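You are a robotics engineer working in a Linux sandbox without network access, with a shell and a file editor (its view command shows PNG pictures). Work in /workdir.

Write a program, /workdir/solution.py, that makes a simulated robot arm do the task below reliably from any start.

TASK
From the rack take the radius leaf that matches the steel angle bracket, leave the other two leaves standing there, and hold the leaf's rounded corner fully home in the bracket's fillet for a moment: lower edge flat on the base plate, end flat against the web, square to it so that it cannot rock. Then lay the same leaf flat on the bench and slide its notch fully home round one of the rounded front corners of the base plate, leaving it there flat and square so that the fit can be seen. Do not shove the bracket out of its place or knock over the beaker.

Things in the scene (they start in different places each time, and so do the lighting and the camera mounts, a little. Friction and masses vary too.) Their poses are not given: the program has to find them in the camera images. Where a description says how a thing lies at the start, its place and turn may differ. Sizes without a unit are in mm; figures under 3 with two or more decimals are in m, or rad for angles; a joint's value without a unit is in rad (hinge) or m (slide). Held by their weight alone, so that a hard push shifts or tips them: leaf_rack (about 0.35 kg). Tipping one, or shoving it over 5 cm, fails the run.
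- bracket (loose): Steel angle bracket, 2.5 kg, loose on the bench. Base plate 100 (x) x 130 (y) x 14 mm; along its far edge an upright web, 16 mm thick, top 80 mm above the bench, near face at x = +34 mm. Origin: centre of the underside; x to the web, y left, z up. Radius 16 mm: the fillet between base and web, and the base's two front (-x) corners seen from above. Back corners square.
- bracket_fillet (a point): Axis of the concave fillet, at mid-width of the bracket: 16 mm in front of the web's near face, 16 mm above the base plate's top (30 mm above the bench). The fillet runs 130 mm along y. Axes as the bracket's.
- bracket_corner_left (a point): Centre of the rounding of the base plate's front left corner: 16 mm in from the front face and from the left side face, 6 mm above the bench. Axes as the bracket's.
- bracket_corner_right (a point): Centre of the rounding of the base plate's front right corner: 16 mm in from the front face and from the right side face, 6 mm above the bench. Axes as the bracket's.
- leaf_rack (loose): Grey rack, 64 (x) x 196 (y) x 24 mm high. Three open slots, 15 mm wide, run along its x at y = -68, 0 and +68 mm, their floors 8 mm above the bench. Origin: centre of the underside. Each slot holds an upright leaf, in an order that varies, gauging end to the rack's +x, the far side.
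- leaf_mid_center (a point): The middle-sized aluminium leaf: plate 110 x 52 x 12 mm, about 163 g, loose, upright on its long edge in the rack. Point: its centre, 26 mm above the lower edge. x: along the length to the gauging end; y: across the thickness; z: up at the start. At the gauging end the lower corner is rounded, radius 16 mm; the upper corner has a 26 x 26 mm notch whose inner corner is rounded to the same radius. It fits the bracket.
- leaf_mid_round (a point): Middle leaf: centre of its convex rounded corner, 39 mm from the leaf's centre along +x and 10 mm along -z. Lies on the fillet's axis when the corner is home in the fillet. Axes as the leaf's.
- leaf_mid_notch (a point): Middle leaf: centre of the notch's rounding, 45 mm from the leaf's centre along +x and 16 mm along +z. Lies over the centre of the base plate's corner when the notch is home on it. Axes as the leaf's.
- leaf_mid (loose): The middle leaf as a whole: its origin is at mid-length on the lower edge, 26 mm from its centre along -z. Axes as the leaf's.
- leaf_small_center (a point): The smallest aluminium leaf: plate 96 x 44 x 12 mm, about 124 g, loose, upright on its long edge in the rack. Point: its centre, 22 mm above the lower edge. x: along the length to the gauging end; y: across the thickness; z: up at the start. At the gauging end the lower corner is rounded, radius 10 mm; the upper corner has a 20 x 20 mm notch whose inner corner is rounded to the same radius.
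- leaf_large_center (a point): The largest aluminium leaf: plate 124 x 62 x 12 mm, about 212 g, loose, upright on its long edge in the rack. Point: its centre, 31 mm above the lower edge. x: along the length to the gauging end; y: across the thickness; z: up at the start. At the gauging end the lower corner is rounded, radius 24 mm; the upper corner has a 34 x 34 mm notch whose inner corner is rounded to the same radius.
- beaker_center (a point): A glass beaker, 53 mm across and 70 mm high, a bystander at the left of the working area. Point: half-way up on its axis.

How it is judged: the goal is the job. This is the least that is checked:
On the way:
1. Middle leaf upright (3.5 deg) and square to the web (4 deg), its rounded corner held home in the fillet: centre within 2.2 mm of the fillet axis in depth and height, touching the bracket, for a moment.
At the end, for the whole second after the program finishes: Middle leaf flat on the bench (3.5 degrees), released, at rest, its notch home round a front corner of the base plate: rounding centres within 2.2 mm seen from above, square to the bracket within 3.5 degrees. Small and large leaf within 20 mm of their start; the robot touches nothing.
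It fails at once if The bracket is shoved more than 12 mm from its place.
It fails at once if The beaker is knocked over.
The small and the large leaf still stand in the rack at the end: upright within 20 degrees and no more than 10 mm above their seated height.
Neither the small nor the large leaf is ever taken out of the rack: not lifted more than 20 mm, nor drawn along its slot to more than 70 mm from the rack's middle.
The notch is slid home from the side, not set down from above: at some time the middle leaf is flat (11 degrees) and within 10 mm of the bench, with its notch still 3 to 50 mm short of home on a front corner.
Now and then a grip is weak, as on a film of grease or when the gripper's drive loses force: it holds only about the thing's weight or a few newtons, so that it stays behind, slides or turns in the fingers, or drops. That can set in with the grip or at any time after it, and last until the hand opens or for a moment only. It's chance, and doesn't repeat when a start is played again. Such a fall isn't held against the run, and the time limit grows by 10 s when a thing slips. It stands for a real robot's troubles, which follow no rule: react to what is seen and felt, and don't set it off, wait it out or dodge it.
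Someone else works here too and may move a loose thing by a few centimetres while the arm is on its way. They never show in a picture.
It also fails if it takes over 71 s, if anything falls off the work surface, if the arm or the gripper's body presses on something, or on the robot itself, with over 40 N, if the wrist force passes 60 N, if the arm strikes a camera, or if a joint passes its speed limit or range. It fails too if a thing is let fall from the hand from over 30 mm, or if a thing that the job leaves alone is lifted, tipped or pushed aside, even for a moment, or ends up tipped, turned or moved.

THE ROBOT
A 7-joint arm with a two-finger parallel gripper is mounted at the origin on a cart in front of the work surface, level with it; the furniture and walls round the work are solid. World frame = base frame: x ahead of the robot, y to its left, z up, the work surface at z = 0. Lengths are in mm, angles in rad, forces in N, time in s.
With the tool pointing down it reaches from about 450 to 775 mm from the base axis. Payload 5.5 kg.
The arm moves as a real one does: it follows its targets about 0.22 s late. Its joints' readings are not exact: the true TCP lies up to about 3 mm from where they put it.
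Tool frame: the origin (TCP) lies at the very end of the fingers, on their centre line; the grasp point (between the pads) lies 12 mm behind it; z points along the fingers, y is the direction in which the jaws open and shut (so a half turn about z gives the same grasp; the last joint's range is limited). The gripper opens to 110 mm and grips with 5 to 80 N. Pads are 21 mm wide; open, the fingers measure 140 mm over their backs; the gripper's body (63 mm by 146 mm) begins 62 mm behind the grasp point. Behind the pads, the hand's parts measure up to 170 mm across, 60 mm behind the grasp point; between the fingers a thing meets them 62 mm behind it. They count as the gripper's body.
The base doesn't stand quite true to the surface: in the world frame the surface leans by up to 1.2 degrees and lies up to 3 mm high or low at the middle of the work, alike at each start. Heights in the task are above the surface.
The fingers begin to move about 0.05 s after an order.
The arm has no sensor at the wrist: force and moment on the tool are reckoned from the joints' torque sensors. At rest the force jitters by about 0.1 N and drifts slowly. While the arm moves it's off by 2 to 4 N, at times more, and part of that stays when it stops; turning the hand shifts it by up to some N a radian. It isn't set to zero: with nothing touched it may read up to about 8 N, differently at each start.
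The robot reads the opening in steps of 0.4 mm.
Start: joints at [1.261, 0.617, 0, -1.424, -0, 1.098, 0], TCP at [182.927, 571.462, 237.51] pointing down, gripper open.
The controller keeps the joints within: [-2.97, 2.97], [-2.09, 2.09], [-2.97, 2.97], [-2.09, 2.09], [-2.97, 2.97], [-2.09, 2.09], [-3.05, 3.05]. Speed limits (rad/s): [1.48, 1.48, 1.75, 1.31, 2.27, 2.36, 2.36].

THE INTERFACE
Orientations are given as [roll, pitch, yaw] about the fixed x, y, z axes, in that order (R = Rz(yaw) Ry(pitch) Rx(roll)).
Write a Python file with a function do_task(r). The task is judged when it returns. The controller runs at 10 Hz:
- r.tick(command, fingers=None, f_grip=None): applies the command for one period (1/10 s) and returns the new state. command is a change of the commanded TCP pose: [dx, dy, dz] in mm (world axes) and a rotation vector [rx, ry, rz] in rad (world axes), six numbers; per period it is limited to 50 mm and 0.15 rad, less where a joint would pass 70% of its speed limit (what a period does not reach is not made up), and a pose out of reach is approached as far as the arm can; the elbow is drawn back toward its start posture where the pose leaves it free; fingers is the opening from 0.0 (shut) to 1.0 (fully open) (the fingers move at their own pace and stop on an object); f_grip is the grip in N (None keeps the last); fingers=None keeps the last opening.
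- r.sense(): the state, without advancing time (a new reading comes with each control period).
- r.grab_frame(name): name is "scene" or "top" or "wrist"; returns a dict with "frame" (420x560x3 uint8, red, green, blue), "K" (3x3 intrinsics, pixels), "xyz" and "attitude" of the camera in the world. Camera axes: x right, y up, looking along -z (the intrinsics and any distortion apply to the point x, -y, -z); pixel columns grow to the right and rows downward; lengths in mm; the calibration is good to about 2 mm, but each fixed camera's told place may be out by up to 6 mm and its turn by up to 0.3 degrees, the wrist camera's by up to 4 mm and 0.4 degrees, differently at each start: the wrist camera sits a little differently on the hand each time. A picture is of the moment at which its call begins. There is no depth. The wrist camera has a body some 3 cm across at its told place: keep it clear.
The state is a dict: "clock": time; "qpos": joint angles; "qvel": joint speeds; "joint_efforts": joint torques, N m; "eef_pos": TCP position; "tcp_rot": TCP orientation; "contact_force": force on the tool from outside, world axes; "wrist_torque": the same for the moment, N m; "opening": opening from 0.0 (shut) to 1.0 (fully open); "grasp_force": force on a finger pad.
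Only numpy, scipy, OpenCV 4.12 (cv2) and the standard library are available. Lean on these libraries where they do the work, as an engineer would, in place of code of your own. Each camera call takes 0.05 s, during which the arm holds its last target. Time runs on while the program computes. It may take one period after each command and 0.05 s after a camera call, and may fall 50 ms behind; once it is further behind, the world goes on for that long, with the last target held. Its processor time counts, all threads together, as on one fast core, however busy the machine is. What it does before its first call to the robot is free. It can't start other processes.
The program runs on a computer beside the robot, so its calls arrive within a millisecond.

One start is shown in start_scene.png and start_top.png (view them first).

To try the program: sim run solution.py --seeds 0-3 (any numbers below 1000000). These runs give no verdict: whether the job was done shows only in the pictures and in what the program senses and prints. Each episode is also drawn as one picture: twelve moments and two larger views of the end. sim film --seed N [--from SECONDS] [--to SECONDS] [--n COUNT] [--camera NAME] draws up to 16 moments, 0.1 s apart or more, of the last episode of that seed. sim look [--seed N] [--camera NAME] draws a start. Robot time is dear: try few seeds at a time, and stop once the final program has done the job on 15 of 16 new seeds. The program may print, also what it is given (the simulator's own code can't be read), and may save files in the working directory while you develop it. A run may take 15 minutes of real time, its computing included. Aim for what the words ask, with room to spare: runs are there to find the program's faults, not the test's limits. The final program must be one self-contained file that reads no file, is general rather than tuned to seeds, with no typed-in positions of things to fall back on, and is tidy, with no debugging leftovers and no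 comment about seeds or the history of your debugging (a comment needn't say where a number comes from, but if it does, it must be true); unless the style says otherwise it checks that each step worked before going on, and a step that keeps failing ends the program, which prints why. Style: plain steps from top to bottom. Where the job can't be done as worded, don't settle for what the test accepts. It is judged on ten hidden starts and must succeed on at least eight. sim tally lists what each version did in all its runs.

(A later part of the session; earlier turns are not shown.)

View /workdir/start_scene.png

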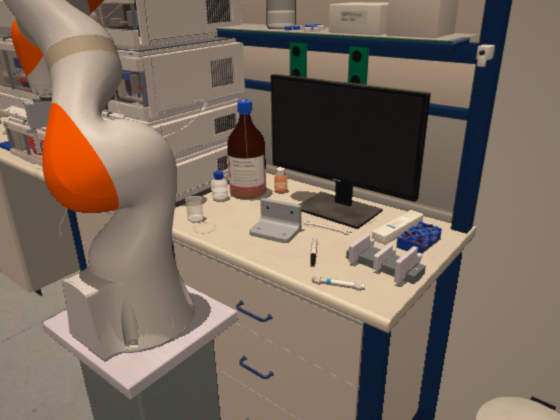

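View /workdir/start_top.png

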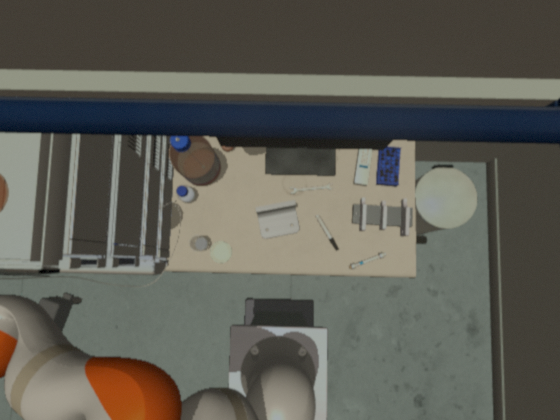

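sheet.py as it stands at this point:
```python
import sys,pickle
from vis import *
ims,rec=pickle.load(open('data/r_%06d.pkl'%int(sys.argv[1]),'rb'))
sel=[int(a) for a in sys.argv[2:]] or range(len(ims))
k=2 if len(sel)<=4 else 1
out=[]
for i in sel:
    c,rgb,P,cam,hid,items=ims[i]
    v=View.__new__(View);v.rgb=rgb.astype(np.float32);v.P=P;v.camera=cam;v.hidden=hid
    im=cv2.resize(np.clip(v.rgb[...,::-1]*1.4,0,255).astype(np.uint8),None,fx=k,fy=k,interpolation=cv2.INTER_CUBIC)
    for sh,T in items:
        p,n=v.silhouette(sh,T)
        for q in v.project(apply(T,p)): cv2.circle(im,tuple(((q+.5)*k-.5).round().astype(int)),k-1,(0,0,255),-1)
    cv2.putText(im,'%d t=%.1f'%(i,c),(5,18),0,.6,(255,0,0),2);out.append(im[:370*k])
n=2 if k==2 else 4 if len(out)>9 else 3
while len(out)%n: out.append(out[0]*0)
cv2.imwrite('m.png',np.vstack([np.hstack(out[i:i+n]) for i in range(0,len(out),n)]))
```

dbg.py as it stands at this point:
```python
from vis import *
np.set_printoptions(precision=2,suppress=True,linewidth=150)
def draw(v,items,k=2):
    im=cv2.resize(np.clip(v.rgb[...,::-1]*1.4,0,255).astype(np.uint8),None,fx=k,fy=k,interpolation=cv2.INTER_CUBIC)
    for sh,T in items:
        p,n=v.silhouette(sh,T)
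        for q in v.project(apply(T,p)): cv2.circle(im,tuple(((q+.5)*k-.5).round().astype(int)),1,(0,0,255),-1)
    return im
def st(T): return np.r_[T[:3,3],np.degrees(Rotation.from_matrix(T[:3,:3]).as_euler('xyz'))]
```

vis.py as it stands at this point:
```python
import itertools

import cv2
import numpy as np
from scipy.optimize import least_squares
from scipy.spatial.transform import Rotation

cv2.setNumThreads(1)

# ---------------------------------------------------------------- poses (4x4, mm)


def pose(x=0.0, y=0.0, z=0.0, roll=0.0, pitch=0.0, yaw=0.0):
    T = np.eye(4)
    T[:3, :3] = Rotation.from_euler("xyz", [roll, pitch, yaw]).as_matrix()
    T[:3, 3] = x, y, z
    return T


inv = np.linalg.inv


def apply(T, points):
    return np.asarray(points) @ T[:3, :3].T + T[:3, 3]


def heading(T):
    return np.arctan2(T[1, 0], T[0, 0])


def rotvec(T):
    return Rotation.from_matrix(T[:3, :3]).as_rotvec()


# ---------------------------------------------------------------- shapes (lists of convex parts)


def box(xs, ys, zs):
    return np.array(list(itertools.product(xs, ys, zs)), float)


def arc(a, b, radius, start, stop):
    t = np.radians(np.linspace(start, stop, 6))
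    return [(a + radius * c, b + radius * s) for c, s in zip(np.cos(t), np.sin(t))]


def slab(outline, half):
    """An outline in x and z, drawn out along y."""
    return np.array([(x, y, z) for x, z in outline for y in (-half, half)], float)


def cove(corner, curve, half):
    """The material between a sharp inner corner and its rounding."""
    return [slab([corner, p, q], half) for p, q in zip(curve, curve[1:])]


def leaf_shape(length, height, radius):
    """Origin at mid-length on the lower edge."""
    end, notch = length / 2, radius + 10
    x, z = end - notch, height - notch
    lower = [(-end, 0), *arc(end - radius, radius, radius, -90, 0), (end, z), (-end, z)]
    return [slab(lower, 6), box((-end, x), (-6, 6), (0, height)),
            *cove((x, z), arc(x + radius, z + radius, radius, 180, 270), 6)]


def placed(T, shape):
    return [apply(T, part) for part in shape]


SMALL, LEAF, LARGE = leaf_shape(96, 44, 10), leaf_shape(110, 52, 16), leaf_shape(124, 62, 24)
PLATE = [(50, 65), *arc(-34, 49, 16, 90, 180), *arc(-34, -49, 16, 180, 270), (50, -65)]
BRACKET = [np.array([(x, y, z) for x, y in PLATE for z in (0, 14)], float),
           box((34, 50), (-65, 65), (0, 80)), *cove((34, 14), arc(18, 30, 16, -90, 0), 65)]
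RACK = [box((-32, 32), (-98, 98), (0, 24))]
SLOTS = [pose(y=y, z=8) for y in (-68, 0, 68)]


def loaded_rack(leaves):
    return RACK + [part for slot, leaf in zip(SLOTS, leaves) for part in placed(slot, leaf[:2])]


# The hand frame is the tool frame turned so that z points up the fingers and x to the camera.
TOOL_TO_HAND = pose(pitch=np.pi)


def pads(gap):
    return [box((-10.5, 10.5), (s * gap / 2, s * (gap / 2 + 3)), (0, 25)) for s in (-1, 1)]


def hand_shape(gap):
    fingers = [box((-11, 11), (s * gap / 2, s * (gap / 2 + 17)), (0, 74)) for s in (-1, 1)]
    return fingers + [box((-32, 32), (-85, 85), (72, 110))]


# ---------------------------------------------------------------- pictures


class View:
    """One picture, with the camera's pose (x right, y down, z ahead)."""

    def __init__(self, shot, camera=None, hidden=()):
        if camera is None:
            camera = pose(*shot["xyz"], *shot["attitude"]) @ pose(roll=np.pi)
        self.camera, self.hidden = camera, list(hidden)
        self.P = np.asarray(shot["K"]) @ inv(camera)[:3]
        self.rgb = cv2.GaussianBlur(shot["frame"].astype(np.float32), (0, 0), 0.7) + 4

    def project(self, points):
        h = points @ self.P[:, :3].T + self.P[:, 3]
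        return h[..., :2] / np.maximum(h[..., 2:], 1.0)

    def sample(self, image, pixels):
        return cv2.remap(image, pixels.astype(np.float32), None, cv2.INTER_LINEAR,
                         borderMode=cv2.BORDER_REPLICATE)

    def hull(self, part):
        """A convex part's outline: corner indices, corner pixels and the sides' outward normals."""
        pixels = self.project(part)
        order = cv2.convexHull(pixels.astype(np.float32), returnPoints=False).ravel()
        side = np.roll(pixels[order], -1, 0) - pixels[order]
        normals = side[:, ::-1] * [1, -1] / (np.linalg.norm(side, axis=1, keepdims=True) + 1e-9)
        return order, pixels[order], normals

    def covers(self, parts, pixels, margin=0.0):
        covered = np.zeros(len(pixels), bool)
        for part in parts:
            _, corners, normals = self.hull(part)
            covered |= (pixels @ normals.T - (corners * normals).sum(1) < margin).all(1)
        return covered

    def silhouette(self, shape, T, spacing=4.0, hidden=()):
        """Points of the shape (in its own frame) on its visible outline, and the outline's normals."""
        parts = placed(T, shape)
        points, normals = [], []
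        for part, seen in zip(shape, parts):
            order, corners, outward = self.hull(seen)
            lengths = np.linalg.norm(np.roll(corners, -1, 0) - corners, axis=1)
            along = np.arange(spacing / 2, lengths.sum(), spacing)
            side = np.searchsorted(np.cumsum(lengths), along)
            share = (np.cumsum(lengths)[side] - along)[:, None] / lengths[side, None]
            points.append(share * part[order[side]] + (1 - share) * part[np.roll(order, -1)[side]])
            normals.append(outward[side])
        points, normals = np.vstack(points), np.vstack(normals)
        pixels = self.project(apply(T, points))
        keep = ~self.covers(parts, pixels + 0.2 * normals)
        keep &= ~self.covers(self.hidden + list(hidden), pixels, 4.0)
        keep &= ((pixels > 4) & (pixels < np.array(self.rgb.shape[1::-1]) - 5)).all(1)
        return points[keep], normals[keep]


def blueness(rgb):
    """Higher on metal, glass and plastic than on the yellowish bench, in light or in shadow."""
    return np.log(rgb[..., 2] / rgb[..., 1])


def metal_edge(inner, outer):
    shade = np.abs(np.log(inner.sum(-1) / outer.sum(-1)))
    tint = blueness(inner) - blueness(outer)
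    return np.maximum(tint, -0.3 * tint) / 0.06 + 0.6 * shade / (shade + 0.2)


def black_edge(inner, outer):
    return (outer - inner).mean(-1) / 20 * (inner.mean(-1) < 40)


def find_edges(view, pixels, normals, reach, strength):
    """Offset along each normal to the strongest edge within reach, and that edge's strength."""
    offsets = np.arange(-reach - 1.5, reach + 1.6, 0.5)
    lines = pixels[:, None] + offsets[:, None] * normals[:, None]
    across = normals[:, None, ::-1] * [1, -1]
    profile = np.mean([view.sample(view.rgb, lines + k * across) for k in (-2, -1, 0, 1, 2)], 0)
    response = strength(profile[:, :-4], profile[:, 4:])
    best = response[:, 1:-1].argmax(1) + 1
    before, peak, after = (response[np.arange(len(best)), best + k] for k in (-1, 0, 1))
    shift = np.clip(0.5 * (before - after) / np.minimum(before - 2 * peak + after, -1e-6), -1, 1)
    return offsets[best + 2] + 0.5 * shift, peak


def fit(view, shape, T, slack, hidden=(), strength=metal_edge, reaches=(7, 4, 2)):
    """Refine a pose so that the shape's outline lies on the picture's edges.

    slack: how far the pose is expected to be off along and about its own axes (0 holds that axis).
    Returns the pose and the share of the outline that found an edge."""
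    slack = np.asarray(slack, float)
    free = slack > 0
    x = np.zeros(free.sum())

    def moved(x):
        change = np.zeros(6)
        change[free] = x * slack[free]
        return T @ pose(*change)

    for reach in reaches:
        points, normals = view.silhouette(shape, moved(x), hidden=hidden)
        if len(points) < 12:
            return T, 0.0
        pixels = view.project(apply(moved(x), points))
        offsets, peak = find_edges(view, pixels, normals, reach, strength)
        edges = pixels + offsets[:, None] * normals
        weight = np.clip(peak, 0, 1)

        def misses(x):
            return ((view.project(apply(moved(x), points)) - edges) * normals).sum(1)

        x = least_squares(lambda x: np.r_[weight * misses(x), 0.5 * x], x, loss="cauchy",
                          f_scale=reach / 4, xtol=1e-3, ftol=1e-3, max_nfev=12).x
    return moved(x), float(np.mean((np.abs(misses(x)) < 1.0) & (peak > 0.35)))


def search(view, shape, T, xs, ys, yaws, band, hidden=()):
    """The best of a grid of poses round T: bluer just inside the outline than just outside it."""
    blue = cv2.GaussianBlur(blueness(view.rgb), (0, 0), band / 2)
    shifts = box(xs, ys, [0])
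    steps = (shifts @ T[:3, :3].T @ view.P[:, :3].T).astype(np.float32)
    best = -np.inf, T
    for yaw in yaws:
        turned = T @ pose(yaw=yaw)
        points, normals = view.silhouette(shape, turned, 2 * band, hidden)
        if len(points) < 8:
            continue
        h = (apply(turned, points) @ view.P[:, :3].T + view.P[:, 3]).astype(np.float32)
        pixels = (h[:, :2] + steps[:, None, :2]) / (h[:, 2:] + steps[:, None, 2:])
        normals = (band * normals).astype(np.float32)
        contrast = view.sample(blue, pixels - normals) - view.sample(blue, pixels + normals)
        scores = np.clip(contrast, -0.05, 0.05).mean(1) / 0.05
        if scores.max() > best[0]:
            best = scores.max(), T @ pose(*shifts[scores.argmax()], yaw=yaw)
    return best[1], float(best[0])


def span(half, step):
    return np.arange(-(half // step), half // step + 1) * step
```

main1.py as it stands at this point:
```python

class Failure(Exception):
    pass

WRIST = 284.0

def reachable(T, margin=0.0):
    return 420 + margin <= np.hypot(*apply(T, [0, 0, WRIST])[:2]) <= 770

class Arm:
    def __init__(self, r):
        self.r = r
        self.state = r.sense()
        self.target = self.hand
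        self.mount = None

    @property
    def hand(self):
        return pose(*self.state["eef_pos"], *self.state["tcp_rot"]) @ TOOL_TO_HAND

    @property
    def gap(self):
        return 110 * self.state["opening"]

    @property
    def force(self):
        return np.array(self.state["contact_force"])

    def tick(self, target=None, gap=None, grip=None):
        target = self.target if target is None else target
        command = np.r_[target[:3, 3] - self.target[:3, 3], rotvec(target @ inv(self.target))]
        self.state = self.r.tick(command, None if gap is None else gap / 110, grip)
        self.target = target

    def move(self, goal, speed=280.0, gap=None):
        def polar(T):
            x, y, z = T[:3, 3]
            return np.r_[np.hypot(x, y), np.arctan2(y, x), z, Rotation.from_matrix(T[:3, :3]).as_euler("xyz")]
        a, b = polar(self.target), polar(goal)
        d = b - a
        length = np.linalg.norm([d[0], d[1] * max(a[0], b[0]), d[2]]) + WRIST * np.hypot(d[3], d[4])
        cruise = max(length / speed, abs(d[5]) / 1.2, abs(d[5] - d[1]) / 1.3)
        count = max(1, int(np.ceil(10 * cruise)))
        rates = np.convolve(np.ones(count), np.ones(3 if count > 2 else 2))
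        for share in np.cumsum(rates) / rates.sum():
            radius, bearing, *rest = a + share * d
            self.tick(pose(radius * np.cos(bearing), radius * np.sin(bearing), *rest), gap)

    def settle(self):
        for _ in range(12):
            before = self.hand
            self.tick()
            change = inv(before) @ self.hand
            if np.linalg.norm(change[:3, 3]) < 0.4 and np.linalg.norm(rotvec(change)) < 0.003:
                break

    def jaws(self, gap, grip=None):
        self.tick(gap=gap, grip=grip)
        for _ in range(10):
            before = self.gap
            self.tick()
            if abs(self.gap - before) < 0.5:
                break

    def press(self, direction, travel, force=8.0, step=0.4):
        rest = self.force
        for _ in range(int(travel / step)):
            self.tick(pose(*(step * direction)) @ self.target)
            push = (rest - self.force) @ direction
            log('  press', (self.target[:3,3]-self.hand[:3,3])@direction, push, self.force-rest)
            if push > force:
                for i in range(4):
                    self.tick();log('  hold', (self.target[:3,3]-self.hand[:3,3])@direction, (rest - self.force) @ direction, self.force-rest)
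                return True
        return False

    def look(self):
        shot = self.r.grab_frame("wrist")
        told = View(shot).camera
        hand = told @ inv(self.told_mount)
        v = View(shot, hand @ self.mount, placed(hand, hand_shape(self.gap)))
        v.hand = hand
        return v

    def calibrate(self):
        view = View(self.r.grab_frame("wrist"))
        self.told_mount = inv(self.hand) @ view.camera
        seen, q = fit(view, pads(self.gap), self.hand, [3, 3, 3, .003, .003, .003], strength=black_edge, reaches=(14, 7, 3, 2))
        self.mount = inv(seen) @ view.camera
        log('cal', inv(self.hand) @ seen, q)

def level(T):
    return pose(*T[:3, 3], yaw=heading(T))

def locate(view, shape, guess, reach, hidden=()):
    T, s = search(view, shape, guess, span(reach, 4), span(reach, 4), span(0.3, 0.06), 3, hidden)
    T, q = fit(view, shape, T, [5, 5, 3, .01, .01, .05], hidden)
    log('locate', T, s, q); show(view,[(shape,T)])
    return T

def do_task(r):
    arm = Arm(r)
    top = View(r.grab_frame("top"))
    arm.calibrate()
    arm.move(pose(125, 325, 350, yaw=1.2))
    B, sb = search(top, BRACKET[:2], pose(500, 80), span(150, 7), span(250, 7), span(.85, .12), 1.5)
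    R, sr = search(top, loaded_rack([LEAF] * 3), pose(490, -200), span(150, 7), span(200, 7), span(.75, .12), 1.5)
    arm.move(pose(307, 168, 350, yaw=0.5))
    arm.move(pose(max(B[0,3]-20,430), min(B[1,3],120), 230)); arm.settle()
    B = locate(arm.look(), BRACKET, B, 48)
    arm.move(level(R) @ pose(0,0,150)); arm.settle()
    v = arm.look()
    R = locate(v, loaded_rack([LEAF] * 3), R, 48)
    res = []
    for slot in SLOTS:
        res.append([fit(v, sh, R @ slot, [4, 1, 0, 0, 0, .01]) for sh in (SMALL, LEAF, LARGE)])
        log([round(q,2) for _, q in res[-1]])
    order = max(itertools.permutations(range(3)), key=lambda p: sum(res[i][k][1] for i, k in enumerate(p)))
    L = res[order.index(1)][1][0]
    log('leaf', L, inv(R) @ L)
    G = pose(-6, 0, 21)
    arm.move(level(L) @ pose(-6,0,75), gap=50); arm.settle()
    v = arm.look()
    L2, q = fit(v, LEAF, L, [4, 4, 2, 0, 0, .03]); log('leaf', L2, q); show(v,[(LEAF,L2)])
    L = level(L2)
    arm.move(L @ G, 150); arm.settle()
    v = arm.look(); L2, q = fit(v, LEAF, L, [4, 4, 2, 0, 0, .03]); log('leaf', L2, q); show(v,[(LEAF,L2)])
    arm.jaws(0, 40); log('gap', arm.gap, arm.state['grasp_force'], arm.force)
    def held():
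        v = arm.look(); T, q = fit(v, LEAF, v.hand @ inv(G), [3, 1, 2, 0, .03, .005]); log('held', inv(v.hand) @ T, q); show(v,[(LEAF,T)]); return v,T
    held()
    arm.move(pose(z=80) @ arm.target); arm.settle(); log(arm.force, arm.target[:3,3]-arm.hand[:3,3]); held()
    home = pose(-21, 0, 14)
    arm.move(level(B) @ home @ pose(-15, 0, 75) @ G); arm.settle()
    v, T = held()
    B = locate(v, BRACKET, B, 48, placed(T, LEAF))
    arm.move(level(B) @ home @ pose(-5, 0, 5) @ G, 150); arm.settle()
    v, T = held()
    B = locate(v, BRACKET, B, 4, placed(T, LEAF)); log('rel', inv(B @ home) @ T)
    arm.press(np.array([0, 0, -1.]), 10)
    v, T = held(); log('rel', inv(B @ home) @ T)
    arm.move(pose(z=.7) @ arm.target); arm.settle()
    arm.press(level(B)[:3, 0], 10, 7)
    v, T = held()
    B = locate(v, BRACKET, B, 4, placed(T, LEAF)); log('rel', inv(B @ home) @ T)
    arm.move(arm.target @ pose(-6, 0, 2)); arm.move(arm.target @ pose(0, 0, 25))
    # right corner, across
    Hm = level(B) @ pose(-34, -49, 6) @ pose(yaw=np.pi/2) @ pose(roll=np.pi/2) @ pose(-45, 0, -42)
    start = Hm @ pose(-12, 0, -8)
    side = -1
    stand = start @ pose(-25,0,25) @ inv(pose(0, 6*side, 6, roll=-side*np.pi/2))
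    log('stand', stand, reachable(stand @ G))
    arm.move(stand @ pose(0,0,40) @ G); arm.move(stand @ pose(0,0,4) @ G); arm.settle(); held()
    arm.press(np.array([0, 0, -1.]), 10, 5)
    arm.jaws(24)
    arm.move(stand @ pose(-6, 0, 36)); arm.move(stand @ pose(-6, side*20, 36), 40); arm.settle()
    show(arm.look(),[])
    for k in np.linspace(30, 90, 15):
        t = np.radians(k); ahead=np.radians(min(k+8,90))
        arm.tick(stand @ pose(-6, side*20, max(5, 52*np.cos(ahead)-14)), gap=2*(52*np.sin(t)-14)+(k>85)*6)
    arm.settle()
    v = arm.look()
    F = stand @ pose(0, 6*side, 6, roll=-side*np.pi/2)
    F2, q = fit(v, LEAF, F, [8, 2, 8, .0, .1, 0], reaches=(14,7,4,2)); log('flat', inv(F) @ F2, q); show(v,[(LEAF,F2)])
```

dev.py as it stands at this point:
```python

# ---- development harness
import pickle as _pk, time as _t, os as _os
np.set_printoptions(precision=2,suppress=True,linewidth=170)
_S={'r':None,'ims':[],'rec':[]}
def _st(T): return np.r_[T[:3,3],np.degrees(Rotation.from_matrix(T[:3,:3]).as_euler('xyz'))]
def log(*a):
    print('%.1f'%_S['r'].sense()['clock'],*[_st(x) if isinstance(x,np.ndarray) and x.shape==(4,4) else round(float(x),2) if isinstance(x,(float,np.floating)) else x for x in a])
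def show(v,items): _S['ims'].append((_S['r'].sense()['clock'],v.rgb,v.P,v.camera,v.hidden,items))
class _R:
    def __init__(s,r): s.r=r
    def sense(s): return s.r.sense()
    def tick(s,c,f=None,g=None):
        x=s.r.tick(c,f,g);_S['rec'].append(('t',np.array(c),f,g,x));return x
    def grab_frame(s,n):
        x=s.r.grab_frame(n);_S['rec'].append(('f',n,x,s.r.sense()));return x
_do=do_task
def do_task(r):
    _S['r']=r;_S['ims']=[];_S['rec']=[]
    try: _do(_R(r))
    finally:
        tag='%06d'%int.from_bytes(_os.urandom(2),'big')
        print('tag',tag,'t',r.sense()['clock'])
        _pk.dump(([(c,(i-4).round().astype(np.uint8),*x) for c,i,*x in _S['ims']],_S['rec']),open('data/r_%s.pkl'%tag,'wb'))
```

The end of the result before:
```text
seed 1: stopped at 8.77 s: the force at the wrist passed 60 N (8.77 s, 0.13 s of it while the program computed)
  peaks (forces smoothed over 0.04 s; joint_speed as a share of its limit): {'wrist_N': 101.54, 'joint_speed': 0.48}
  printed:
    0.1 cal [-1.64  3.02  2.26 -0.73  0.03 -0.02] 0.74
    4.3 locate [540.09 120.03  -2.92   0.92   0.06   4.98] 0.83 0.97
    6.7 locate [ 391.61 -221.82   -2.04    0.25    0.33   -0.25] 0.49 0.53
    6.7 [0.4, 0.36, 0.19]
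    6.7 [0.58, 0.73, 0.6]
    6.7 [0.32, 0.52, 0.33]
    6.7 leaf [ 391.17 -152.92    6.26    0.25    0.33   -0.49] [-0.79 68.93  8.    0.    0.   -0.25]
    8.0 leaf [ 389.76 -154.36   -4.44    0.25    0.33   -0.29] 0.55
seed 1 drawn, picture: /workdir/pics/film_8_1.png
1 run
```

```bash
cd /workdir; t=$(ls -t data/r_* | head -1); echo $t; python3 sheet.py $(basename $t .pkl | cut -c3-)
```

```text
ls: cannot access 'data/r_*': No such file or directory
Traceback (most recent call last):
  File "/workdir/sheet.py", line 3, in <module>
    ims,rec=pickle.load(open('data/r_%06d.pkl'%int(sys.argv[1]),'rb'))
                                               ~~~^^^^^^^^^^^^^
ValueError: invalid literal for int() with base 10: 'kl'
```

View /workdir/pics/film_8_1.png

```bash
cd /workdir; sim film --seed 1 --from 6.5 --to 8.7 --n 4 --camera wrist
```

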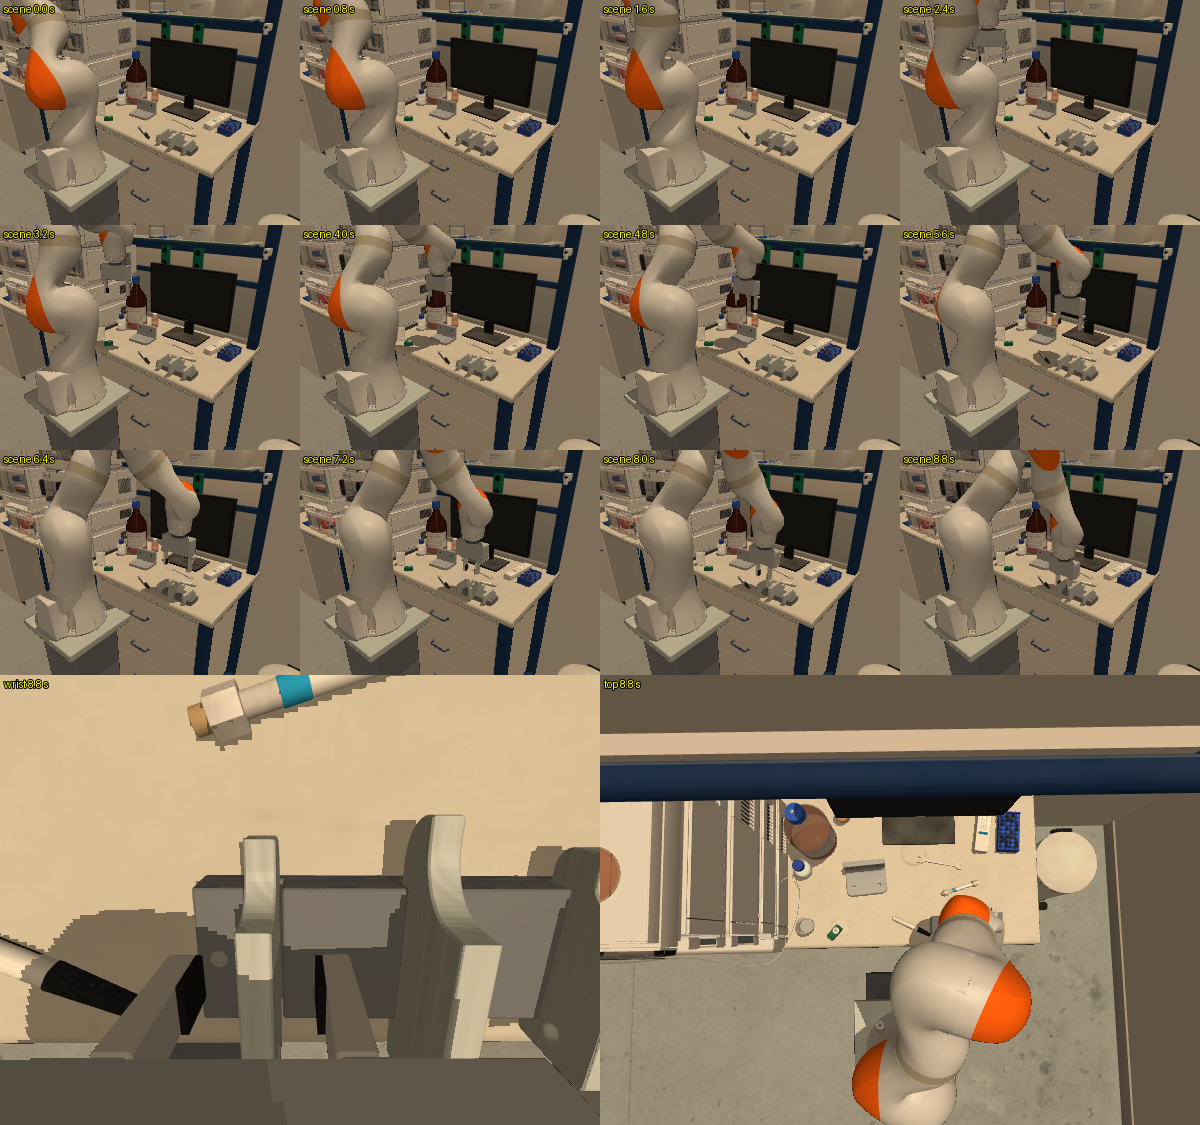

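```text
picture: /workdir/pics/part_0_1.png
```

```bash
cd /workdir; python3 - <<'E'
s=open('vis.py').read()
s=s.replace('''        x = least_squares(lambda x: np.r_[weight * misses(x), 0.5 * x], x, loss="cauchy",
                          f_scale=reach / 4, xtol=1e-3, ftol=1e-3, max_nfev=12).x
''','''        def cost(x):
            m = misses(x)
            return np.r_[weight * m / np.hypot(1, m / (0.4 * reach)), 1.5 * x]

        x = least_squares(cost, x, method="lm", xtol=1e-3, ftol=1e-3).x
''')
a=s.index('def leaf_shape');b=s.index('def placed')
s=s[:a]+'''def leaf_shape(length, height, radius, sunk=0):
    """Origin at mid-length on the lower edge; the lowest `sunk` mm of its middle are in a slot."""
    end, notch = length / 2, radius + 10
    x, z = end - notch, height - notch
    nose = [(32, 0), *arc(end - radius, radius, radius, -90, 0), (end, z), (32, z)]
    return [slab(nose, 6), box((-32, 32), (-6, 6), (sunk, z)), box((-end, -32), (-6, 6), (0, z)),
            box((-end, x), (-6, 6), (z, height)),
            *cove((x, z), arc(x + radius, z + radius, radius, 180, 270), 6)]


'''+s[b:]
s=s.replace('''SMALL, LEAF, LARGE = leaf_shape(96, 44, 10), leaf_shape(110, 52, 16), leaf_shape(124, 62, 24)''','''LEAF = leaf_shape(110, 52, 16)
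RACKED = [leaf_shape(*size, sunk=16) for size in ((96, 44, 10), (110, 52, 16), (124, 62, 24))]''').replace('leaf[:2]','leaf[:4]')
open('vis.py','w').write(s)
s=open('main1.py').read()
s=s.replace('in (SMALL, LEAF, LARGE)','in RACKED').replace('fit(v, LEAF, L, [4, 4, 2, 0, 0, .03])','fit(v, RACKED[1], L, [4, 4, 0, 0, 0, .03])').replace('level(R) @ pose(0,0,150)','level(R) @ pose(-20,0,160)').replace("G = pose(-6, 0, 21)","G = pose(-6, 0, 24)")
s=s.replace("log('cal', inv(self.hand) @ seen, q)","log('cal', inv(self.hand) @ seen, q); show(view,[(pads(self.gap),seen)])")
open('main1.py','w').write(s)
s=open('dev.py').read()
a=s.index('def show')
s=s[:a]+'''def _w(x): _pk.dump(x,_S['f']);_S['f'].flush()
def show(v,items): _w(('i',_S['r'].sense()['clock'],(v.rgb-4).round().astype(np.uint8),v.P,v.camera,v.hidden,items))
class _R:
    def __init__(s,r): s.r=r
    def sense(s): return s.r.sense()
    def tick(s,c,f=None,g=None):
        x=s.r.tick(c,f,g);_w(('t',np.array(c),f,g,x));return x
    def grab_frame(s,n):
        x=s.r.grab_frame(n);_w(('f',n,x,s.r.sense()));return x
_do=do_task
def do_task(r):
    tag='%06d'%int.from_bytes(_os.urandom(2),'big');print('tag',tag)
    _S['r']=r;_S['f']=open('data/r_%s.pkl'%tag,'wb')
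    _do(_R(r))
'''
open('dev.py','w').write(s)
open('dbg.py','a').write('''
import pickle
def load(tag):
    f=open('data/r_%06d.pkl'%int(tag),'rb');o=[]
    while True:
        try:o.append(pickle.load(f))
        except Exception: return o
''')
s=open('sheet.py').read()
s=s.replace("from vis","from dbg").replace("ims,rec=pickle.load(open('data/r_%06d.pkl'%int(sys.argv[1]),'rb'))","ims=[x[1:] for x in load(sys.argv[1]) if x[0]=='i']")
open('sheet.py','w').write(s)
E
cat vis.py main1.py dev.py > run1.py; sim run run1.py --seeds 1 | tee o.txt; python3 sheet.py $(grep -o 'tag [0-9]*' o.txt | cut -c5-)
```

View /workdir/m.png

```text
seed 1: stopped at 26.50 s: the force at the wrist passed 60 N (26.5 s, 0.5 s of it while the program computed)
  peaks (forces smoothed over 0.04 s; joint_speed as a share of its limit): {'wrist_N': 63.09, 'joint_speed': 0.48}
  printed:
    tag 052232
    0.1 cal [-1.65  3.02  1.86 -0.04  0.   -0.03] 0.64
    4.4 locate [540.08 117.12  -1.51   0.13   0.11   5.  ] 0.91 0.97
    7.0 locate [ 391.91 -223.63   -1.91   -0.18    0.01   -0.41] 0.53 0.57
    7.0 [0.37, 0.29, 0.04]
    7.0 [0.41, 0.68, 0.64]
    7.0 [0.08, 0.58, 0.12]
    7.0 leaf [ 391.76 -155.07    5.87   -0.18    0.01   -0.44] [-0.65 68.53  8.    0.    0.   -0.03]
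    8.3 leaf [ 390.65 -156.42    5.88   -0.18    0.01   -0.59] 0.7
    9.4 leaf [ 390.48 -156.41    5.88    0.      0.     -0.96] 0.59
    9.7 gap 11.91 39.96 [-4.12 -3.08 -0.9 ]
    9.8 held [  6.49   0.48 -23.73   0.    -0.12   0.04] 0.67
    10.9 [-3.18 -2.27 -3.04] [ 0.02 -0.01  0.16]
    10.9 held [  5.92   0.42 -23.87  -0.    -0.01   0.02] 0.83
    13.0 held [  5.66   0.35 -23.71   0.    -0.15   0.01] 0.86
    13.0 locate [541.33 115.81  -0.14   0.19  -0.04   4.92] 0.82 0.99
    14.3 held [  5.32   0.31 -23.83   0.    -0.18   0.01] 0.44
    14.3 locate [541.96 115.25   0.42   0.21  -0.19   4.88] 0.92 1.0
    14.3 rel [-6.29  0.97  4.83 -0.21  0.02  0.05]
    14.4   press 0.37 -0.11 [-0.42 -0.18 -0.11]
    14.5   press 0.61 0.06 [-0.26 -0.02  0.06]
    14.6   press 0.72 0.15 [-0.3   0.11  0.15]
    14.7   press 0.76 0.23 [-0.14 -0.1   0.23]
    14.8   press 0.78 0.21 [-0.09  0.11  0.21]
    14.9   press 0.79 0.2 [-0.53  0.29  0.2 ]
    15.0   press 0.79 0.06 [-0.34 -0.11  0.06]
    15.1   press 0.79 0.51 [-0.42 -0.55  0.51]
    15.2   press 0.79 0.14 [-0.3  -0.32  0.14]
    15.3   press 0.79 -0.07 [-0.3  -0.48 -0.07]
    15.4   press 0.79 0.25 [-0.06 -0.52  0.25]
    15.5   press 0.79 -0.11 [-0.16 -0.7  -0.11]
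    15.6   press 0.79 -0.16 [-0.53 -0.93 -0.16]
    15.7   press 0.79 -0.09 [-0.7  -0.64 -0.09]
    15.8   press 0.79 -0.23 [-0.84 -0.77 -0.23]
    15.9   press 0.79 -0.26 [-1.02 -0.7  -0.26]
    16.0   press 0.79 -0.1 [-1.51 -0.86 -0.1 ]
    16.1   press 0.79 -0.03 [-1.24 -1.19 -0.03]
    16.2   press 0.91 15.05 [-4.23 -1.81 15.05]
    16.3   hold 0.83 31.66 [-8.87 -2.84 31.66]
    16.4   hold 0.8 37.69 [-9.38 -2.77 37.69]
    16.5   hold 0.78 40.86 [-10.17  -2.84  40.86]
    16.6   hold 0.78 42.0 [-10.32  -2.89  42.  ]
    16.7 held [  5.69   0.3  -23.91  -0.    -0.07   0.01] 0.54
    16.7 rel [-5.63  0.98 -2.21 -0.21  0.11  0.05]
    17.1   press 0.23 -1.42 [ 1.4   0.3  -5.72]
    17.2   press 0.6 -0.38 [ 0.33  0.6  -6.12]
    17.3   press 0.73 -0.81 [ 0.77  0.51 -7.15]
    17.4   press 0.79 -1.13 [ 1.08  0.55 -7.44]
    17.5   press 0.81 -1.2 [ 1.14  0.65 -7.3 ]
    17.6   press 0.81 -1.19 [ 1.12  0.77 -7.16]
    17.7   press 0.82 -1.0 [ 0.93  0.88 -7.36]
    17.8   press 0.82 -1.03 [ 0.93  1.3  -6.82]
    17.9   press 0.81 -1.02 [ 0.91  1.36 -6.39]
    18.0   press 0.81 -0.7 [ 0.59  1.3  -6.49]
    18.1   press 0.81 -0.75 [ 0.65  1.19 -6.19]
    18.2   press 0.81 -0.83 [ 0.76  0.84 -5.73]
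    18.3   press 0.96 2.95 [-2.98  0.26 -1.95]
    18.4   press 1.28 7.86 [-7.88 -0.14  3.25]
    18.5   hold 1.2 10.45 [-10.46  -0.35   6.05]
    18.6   hold 0.81 9.14 [-9.16 -0.19  4.35]
    18.7   hold 0.71 9.03 [-9.04 -0.3   4.48]
    18.8   hold 0.66 9.17 [-9.17 -0.43  4.42]
    18.8 held [  5.54   0.29 -23.86  -0.    -0.17   0.01] 0.41
    18.9 locate [542.31 115.16   0.27   0.4   -0.01   4.88] 0.95 0.97
    18.9 rel [-1.49  1.14 -1.93 -0.4  -0.05  0.06]
    19.3 stand [488.69 -20.89   0.27   0.     0.    94.88] True
    21.9 held [  6.62   0.43 -23.96  -0.    -0.15   0.01] 0.87
    22.1   press 0.37 -0.08 [-0.09 -0.26 -0.08]
    22.1   press 0.62 0.02 [-0.2  -0.16  0.02]
    22.2   press 0.72 -0.03 [-0.08 -0.27 -0.03]
    22.4   press 0.77 0.19 [-0.07 -0.27  0.19]
    22.4   press 0.78 -0.09 [-0.26 -0.31 -0.09]
    22.6   press 0.79 0.22 [-0.26 -0.26  0.22]
    22.6   press 0.79 0.27 [-0.5  -0.05  0.27]
    22.8   press 0.79 0.15 [-0.15  0.05  0.15]
    22.9   press 0.79 0.17 [-0.01 -0.12  0.17]
    22.9   press 0.8 0.61 [0.11 0.42 0.61]
    23.1   press 0.8 0.59 [-0.4   0.64  0.59]
    23.1   press 0.79 0.72 [-0.43  0.49  0.72]
    23.2   press 0.79 0.68 [-0.04  0.34  0.68]
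    23.4   press 0.8 0.68 [-0.12  0.37  0.68]
    23.4   press 0.8 1.01 [0.   0.61 1.01]
    23.6   press 0.91 11.97 [-1.6   2.41 11.97]
    23.6   hold 0.71 22.17 [-3.3   3.48 22.17]
    23.8   hold 0.64 33.39 [-6.11  3.95 33.39]
    23.9   hold 0.62 37.12 [-7.    3.91 37.12]
    23.9   hold 0.61 38.46 [-7.4   4.25 38.46]
seed 1 drawn, picture: /workdir/pics/film_9_1.png
1 run
```

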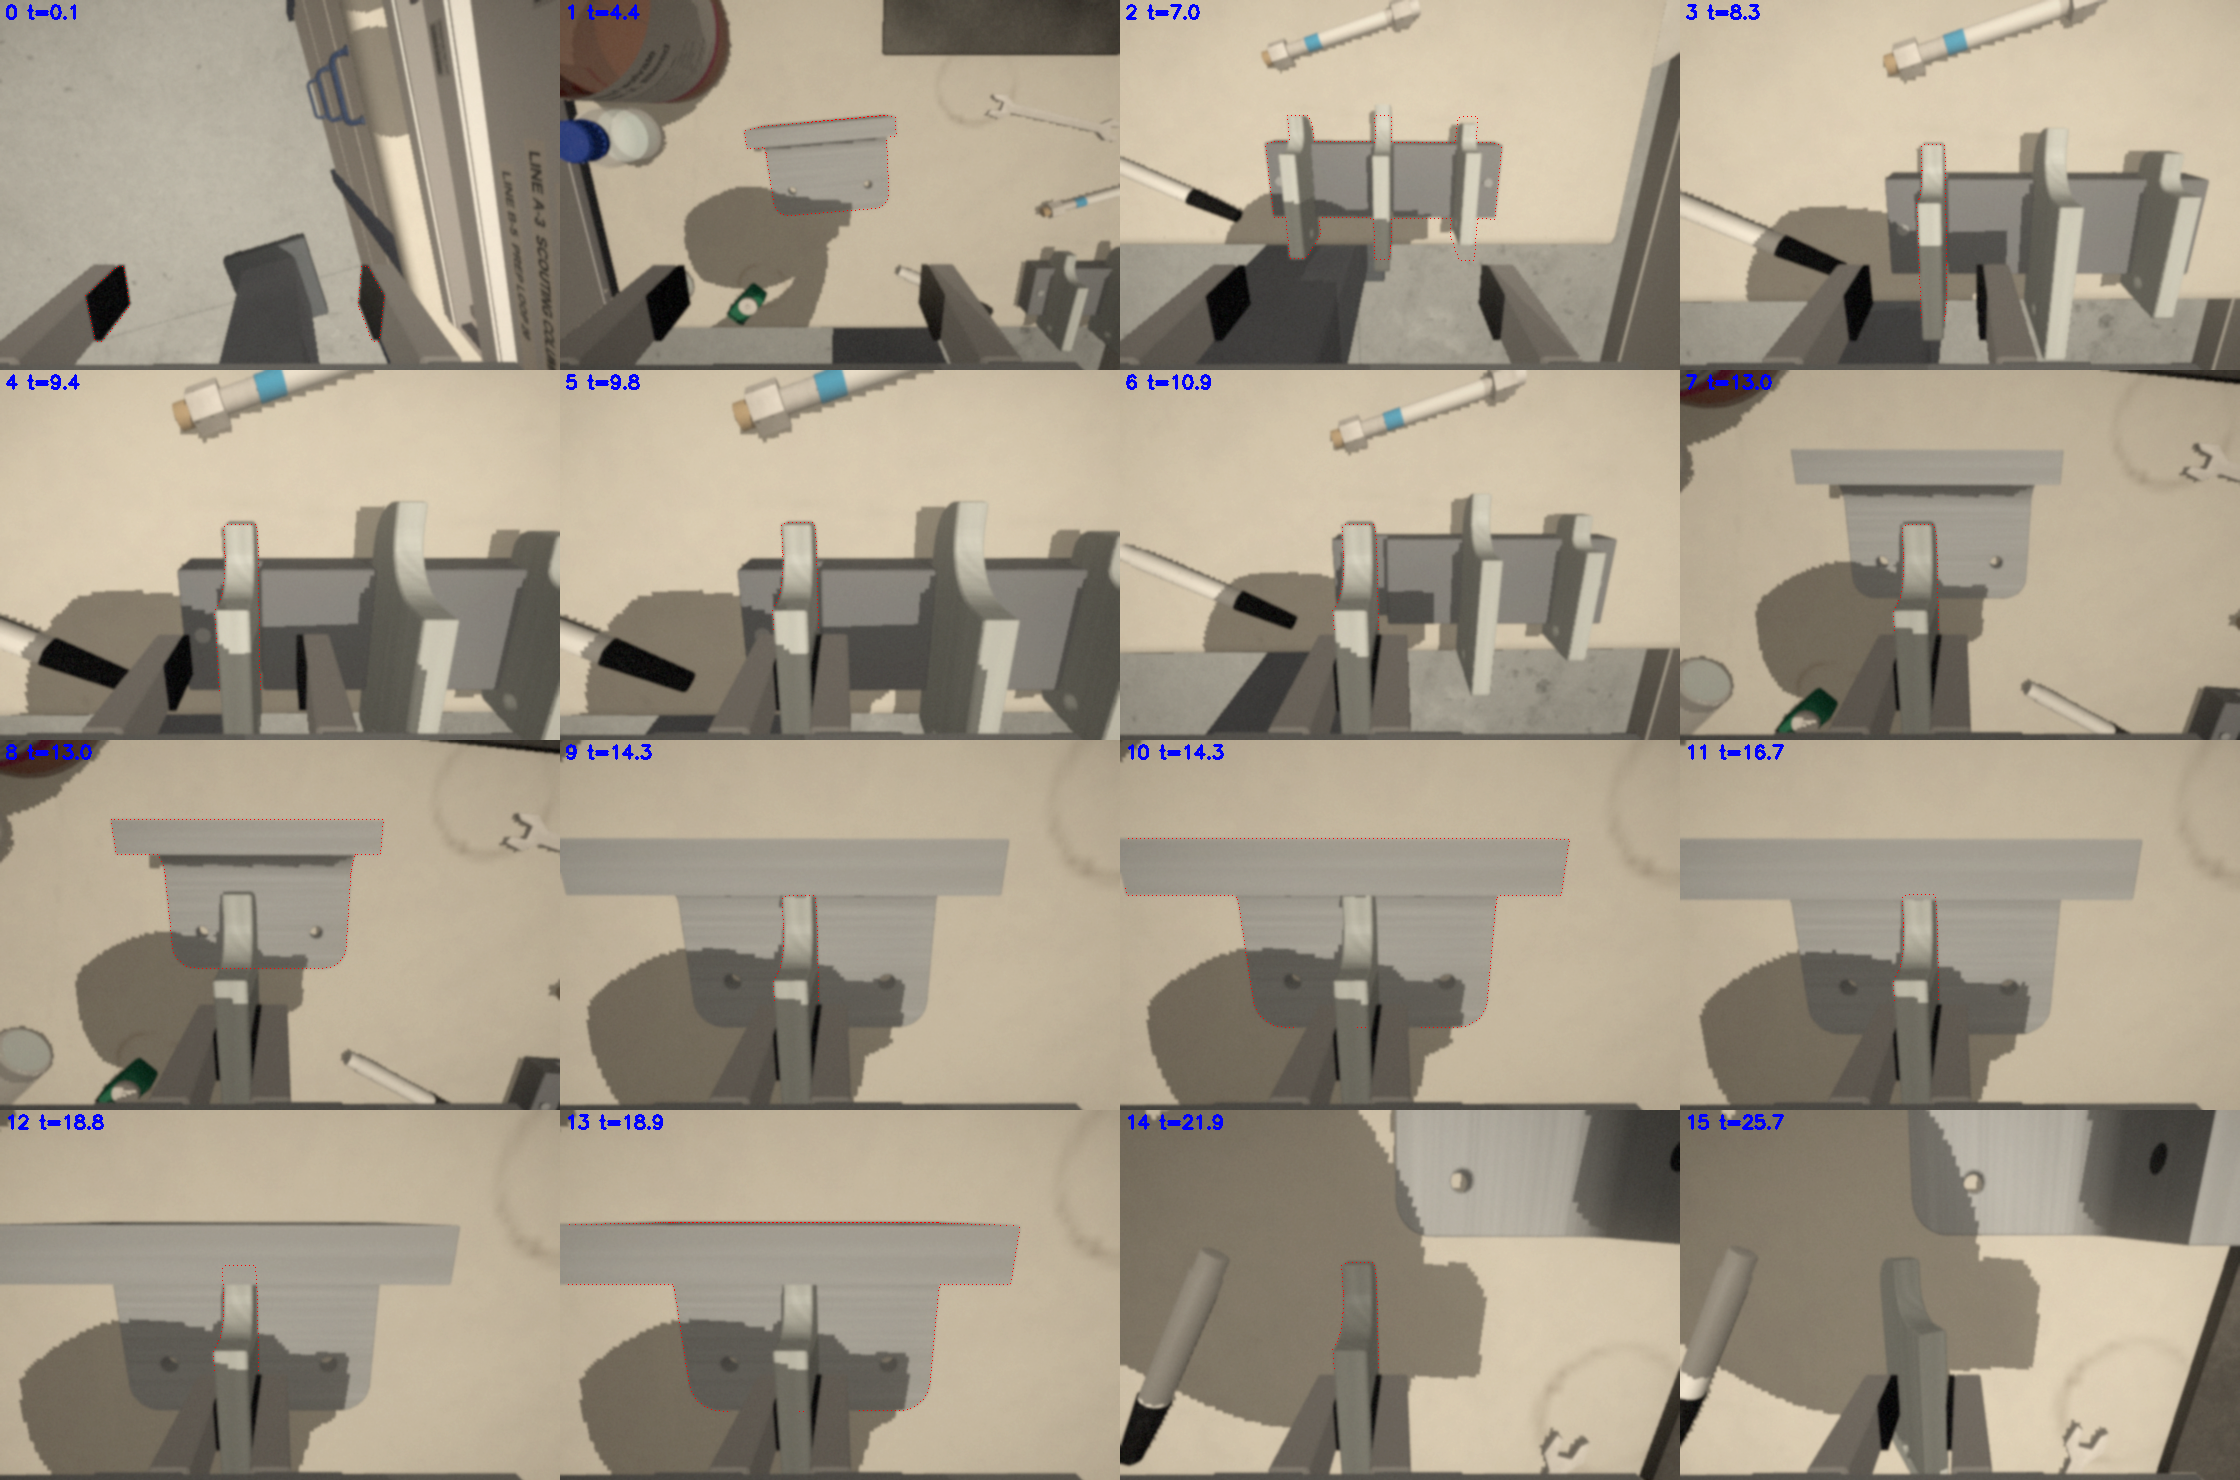

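```bash
cd /workdir; sim film --seed 1 --from 24.2 --to 26.5 --n 12 --camera wrist; python3 -c "
from dbg import *
for x in load(52232):
    if x[0]=='t' and x[4]['clock']>23.8: s=x[4];print(round(s['clock'],2),s['eef_pos'],round(s['opening']*110,1),x[2] and round(x[2]*110,1),s['contact_force'],round(s['grasp_force'],1))
"
```

```text
picture: /workdir/pics/part_1_1.png
23.85 [489.4  -26.74  22.48] 11.9 None [-5.29  2.8  35.33] 40.0
23.95 [489.4  -26.73  22.48] 11.9 None [-5.69  3.14 36.68] 40.0
24.05 [489.37 -26.81  22.14] 18.6 24.0 [ 0.84 -1.06 -0.37] 0.0
24.15 [489.21 -26.87  21.9 ] 23.5 None [ 1.5  -1.   -0.05] 0.0
24.25 [489.2  -26.87  21.87] 23.8 None [ 1.5  -0.92  0.06] 0.0
24.35 [489.15 -26.87  22.04] 23.8 None [ 1.36 -1.09 -0.51] 0.0
24.45 [489.12 -26.88  24.63] 23.8 None [ 1.06 -1.02 -1.21] 0.0
24.55 [489.22 -26.89  29.62] 23.8 None [ 1.94 -1.16 -1.24] 0.0
24.65 [489.73 -26.87  33.41] 23.8 None [ 2.09 -1.   -0.87] 0.0
24.75 [490.92 -26.76  35.13] 23.8 None [ 1.58 -0.75 -1.03] 0.0
24.85 [493.07 -26.58  35.83] 23.8 None [ 1.47 -1.69 -0.74] 0.0
24.95 [495.88 -26.34  36.1 ] 23.8 None [ 1.48 -1.09 -0.97] 0.2
25.05 [498.99 -26.08  36.2 ] 23.8 None [ 1.38 -1.6  -0.88] 0.1
25.15 [502.23 -25.8   36.24] 23.8 None [ 2.11 -1.18 -0.66] 0.0
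25.25 [505.1  -25.54  36.26] 23.8 None [ 1.9  -0.43 -0.37] 0.0
25.35 [507.21 -25.35  36.27] 23.8 None [ 2.26 -0.63 -0.89] 0.1
25.45 [508.34 -25.24  36.27] 23.8 None [ 1.99 -0.83 -0.8 ] 0.1
25.55 [508.83 -25.2   36.27] 23.8 None [ 1.9  -0.86 -1.28] 0.1
25.65 [509.02 -25.18  36.27] 23.8 None [ 1.91 -0.75 -1.05] 0.1
25.8 [509.16 -25.17  36.06] 23.8 24.0 [ 2.12 -0.6   0.42] 0.2
25.9 [509.25 -25.17  32.98] 27.9 30.6 [ 1.64 -0.2  -0.88] 0.3
26.0 [509.17 -25.16  28.85] 34.3 36.8 [ 3.06 -1.5  -1.21] 0.2
26.1 [509.13 -25.16  25.43] 40.2 42.7 [ 2.15 -2.23 -1.48] 0.0
26.2 [509.14 -25.16  22.35] 45.8 48.2 [ 1.37 -1.09 -1.57] 0.0
26.3 [509.14 -25.16  19.31] 51.0 53.3 [ 1.96 -1.95 -1.3 ] 0.0
26.4 [509.14 -25.16  16.17] 55.8 57.9 [ 1.85 -1.6  -1.67] 0.0
```

View /workdir/pics/part_1_1.png

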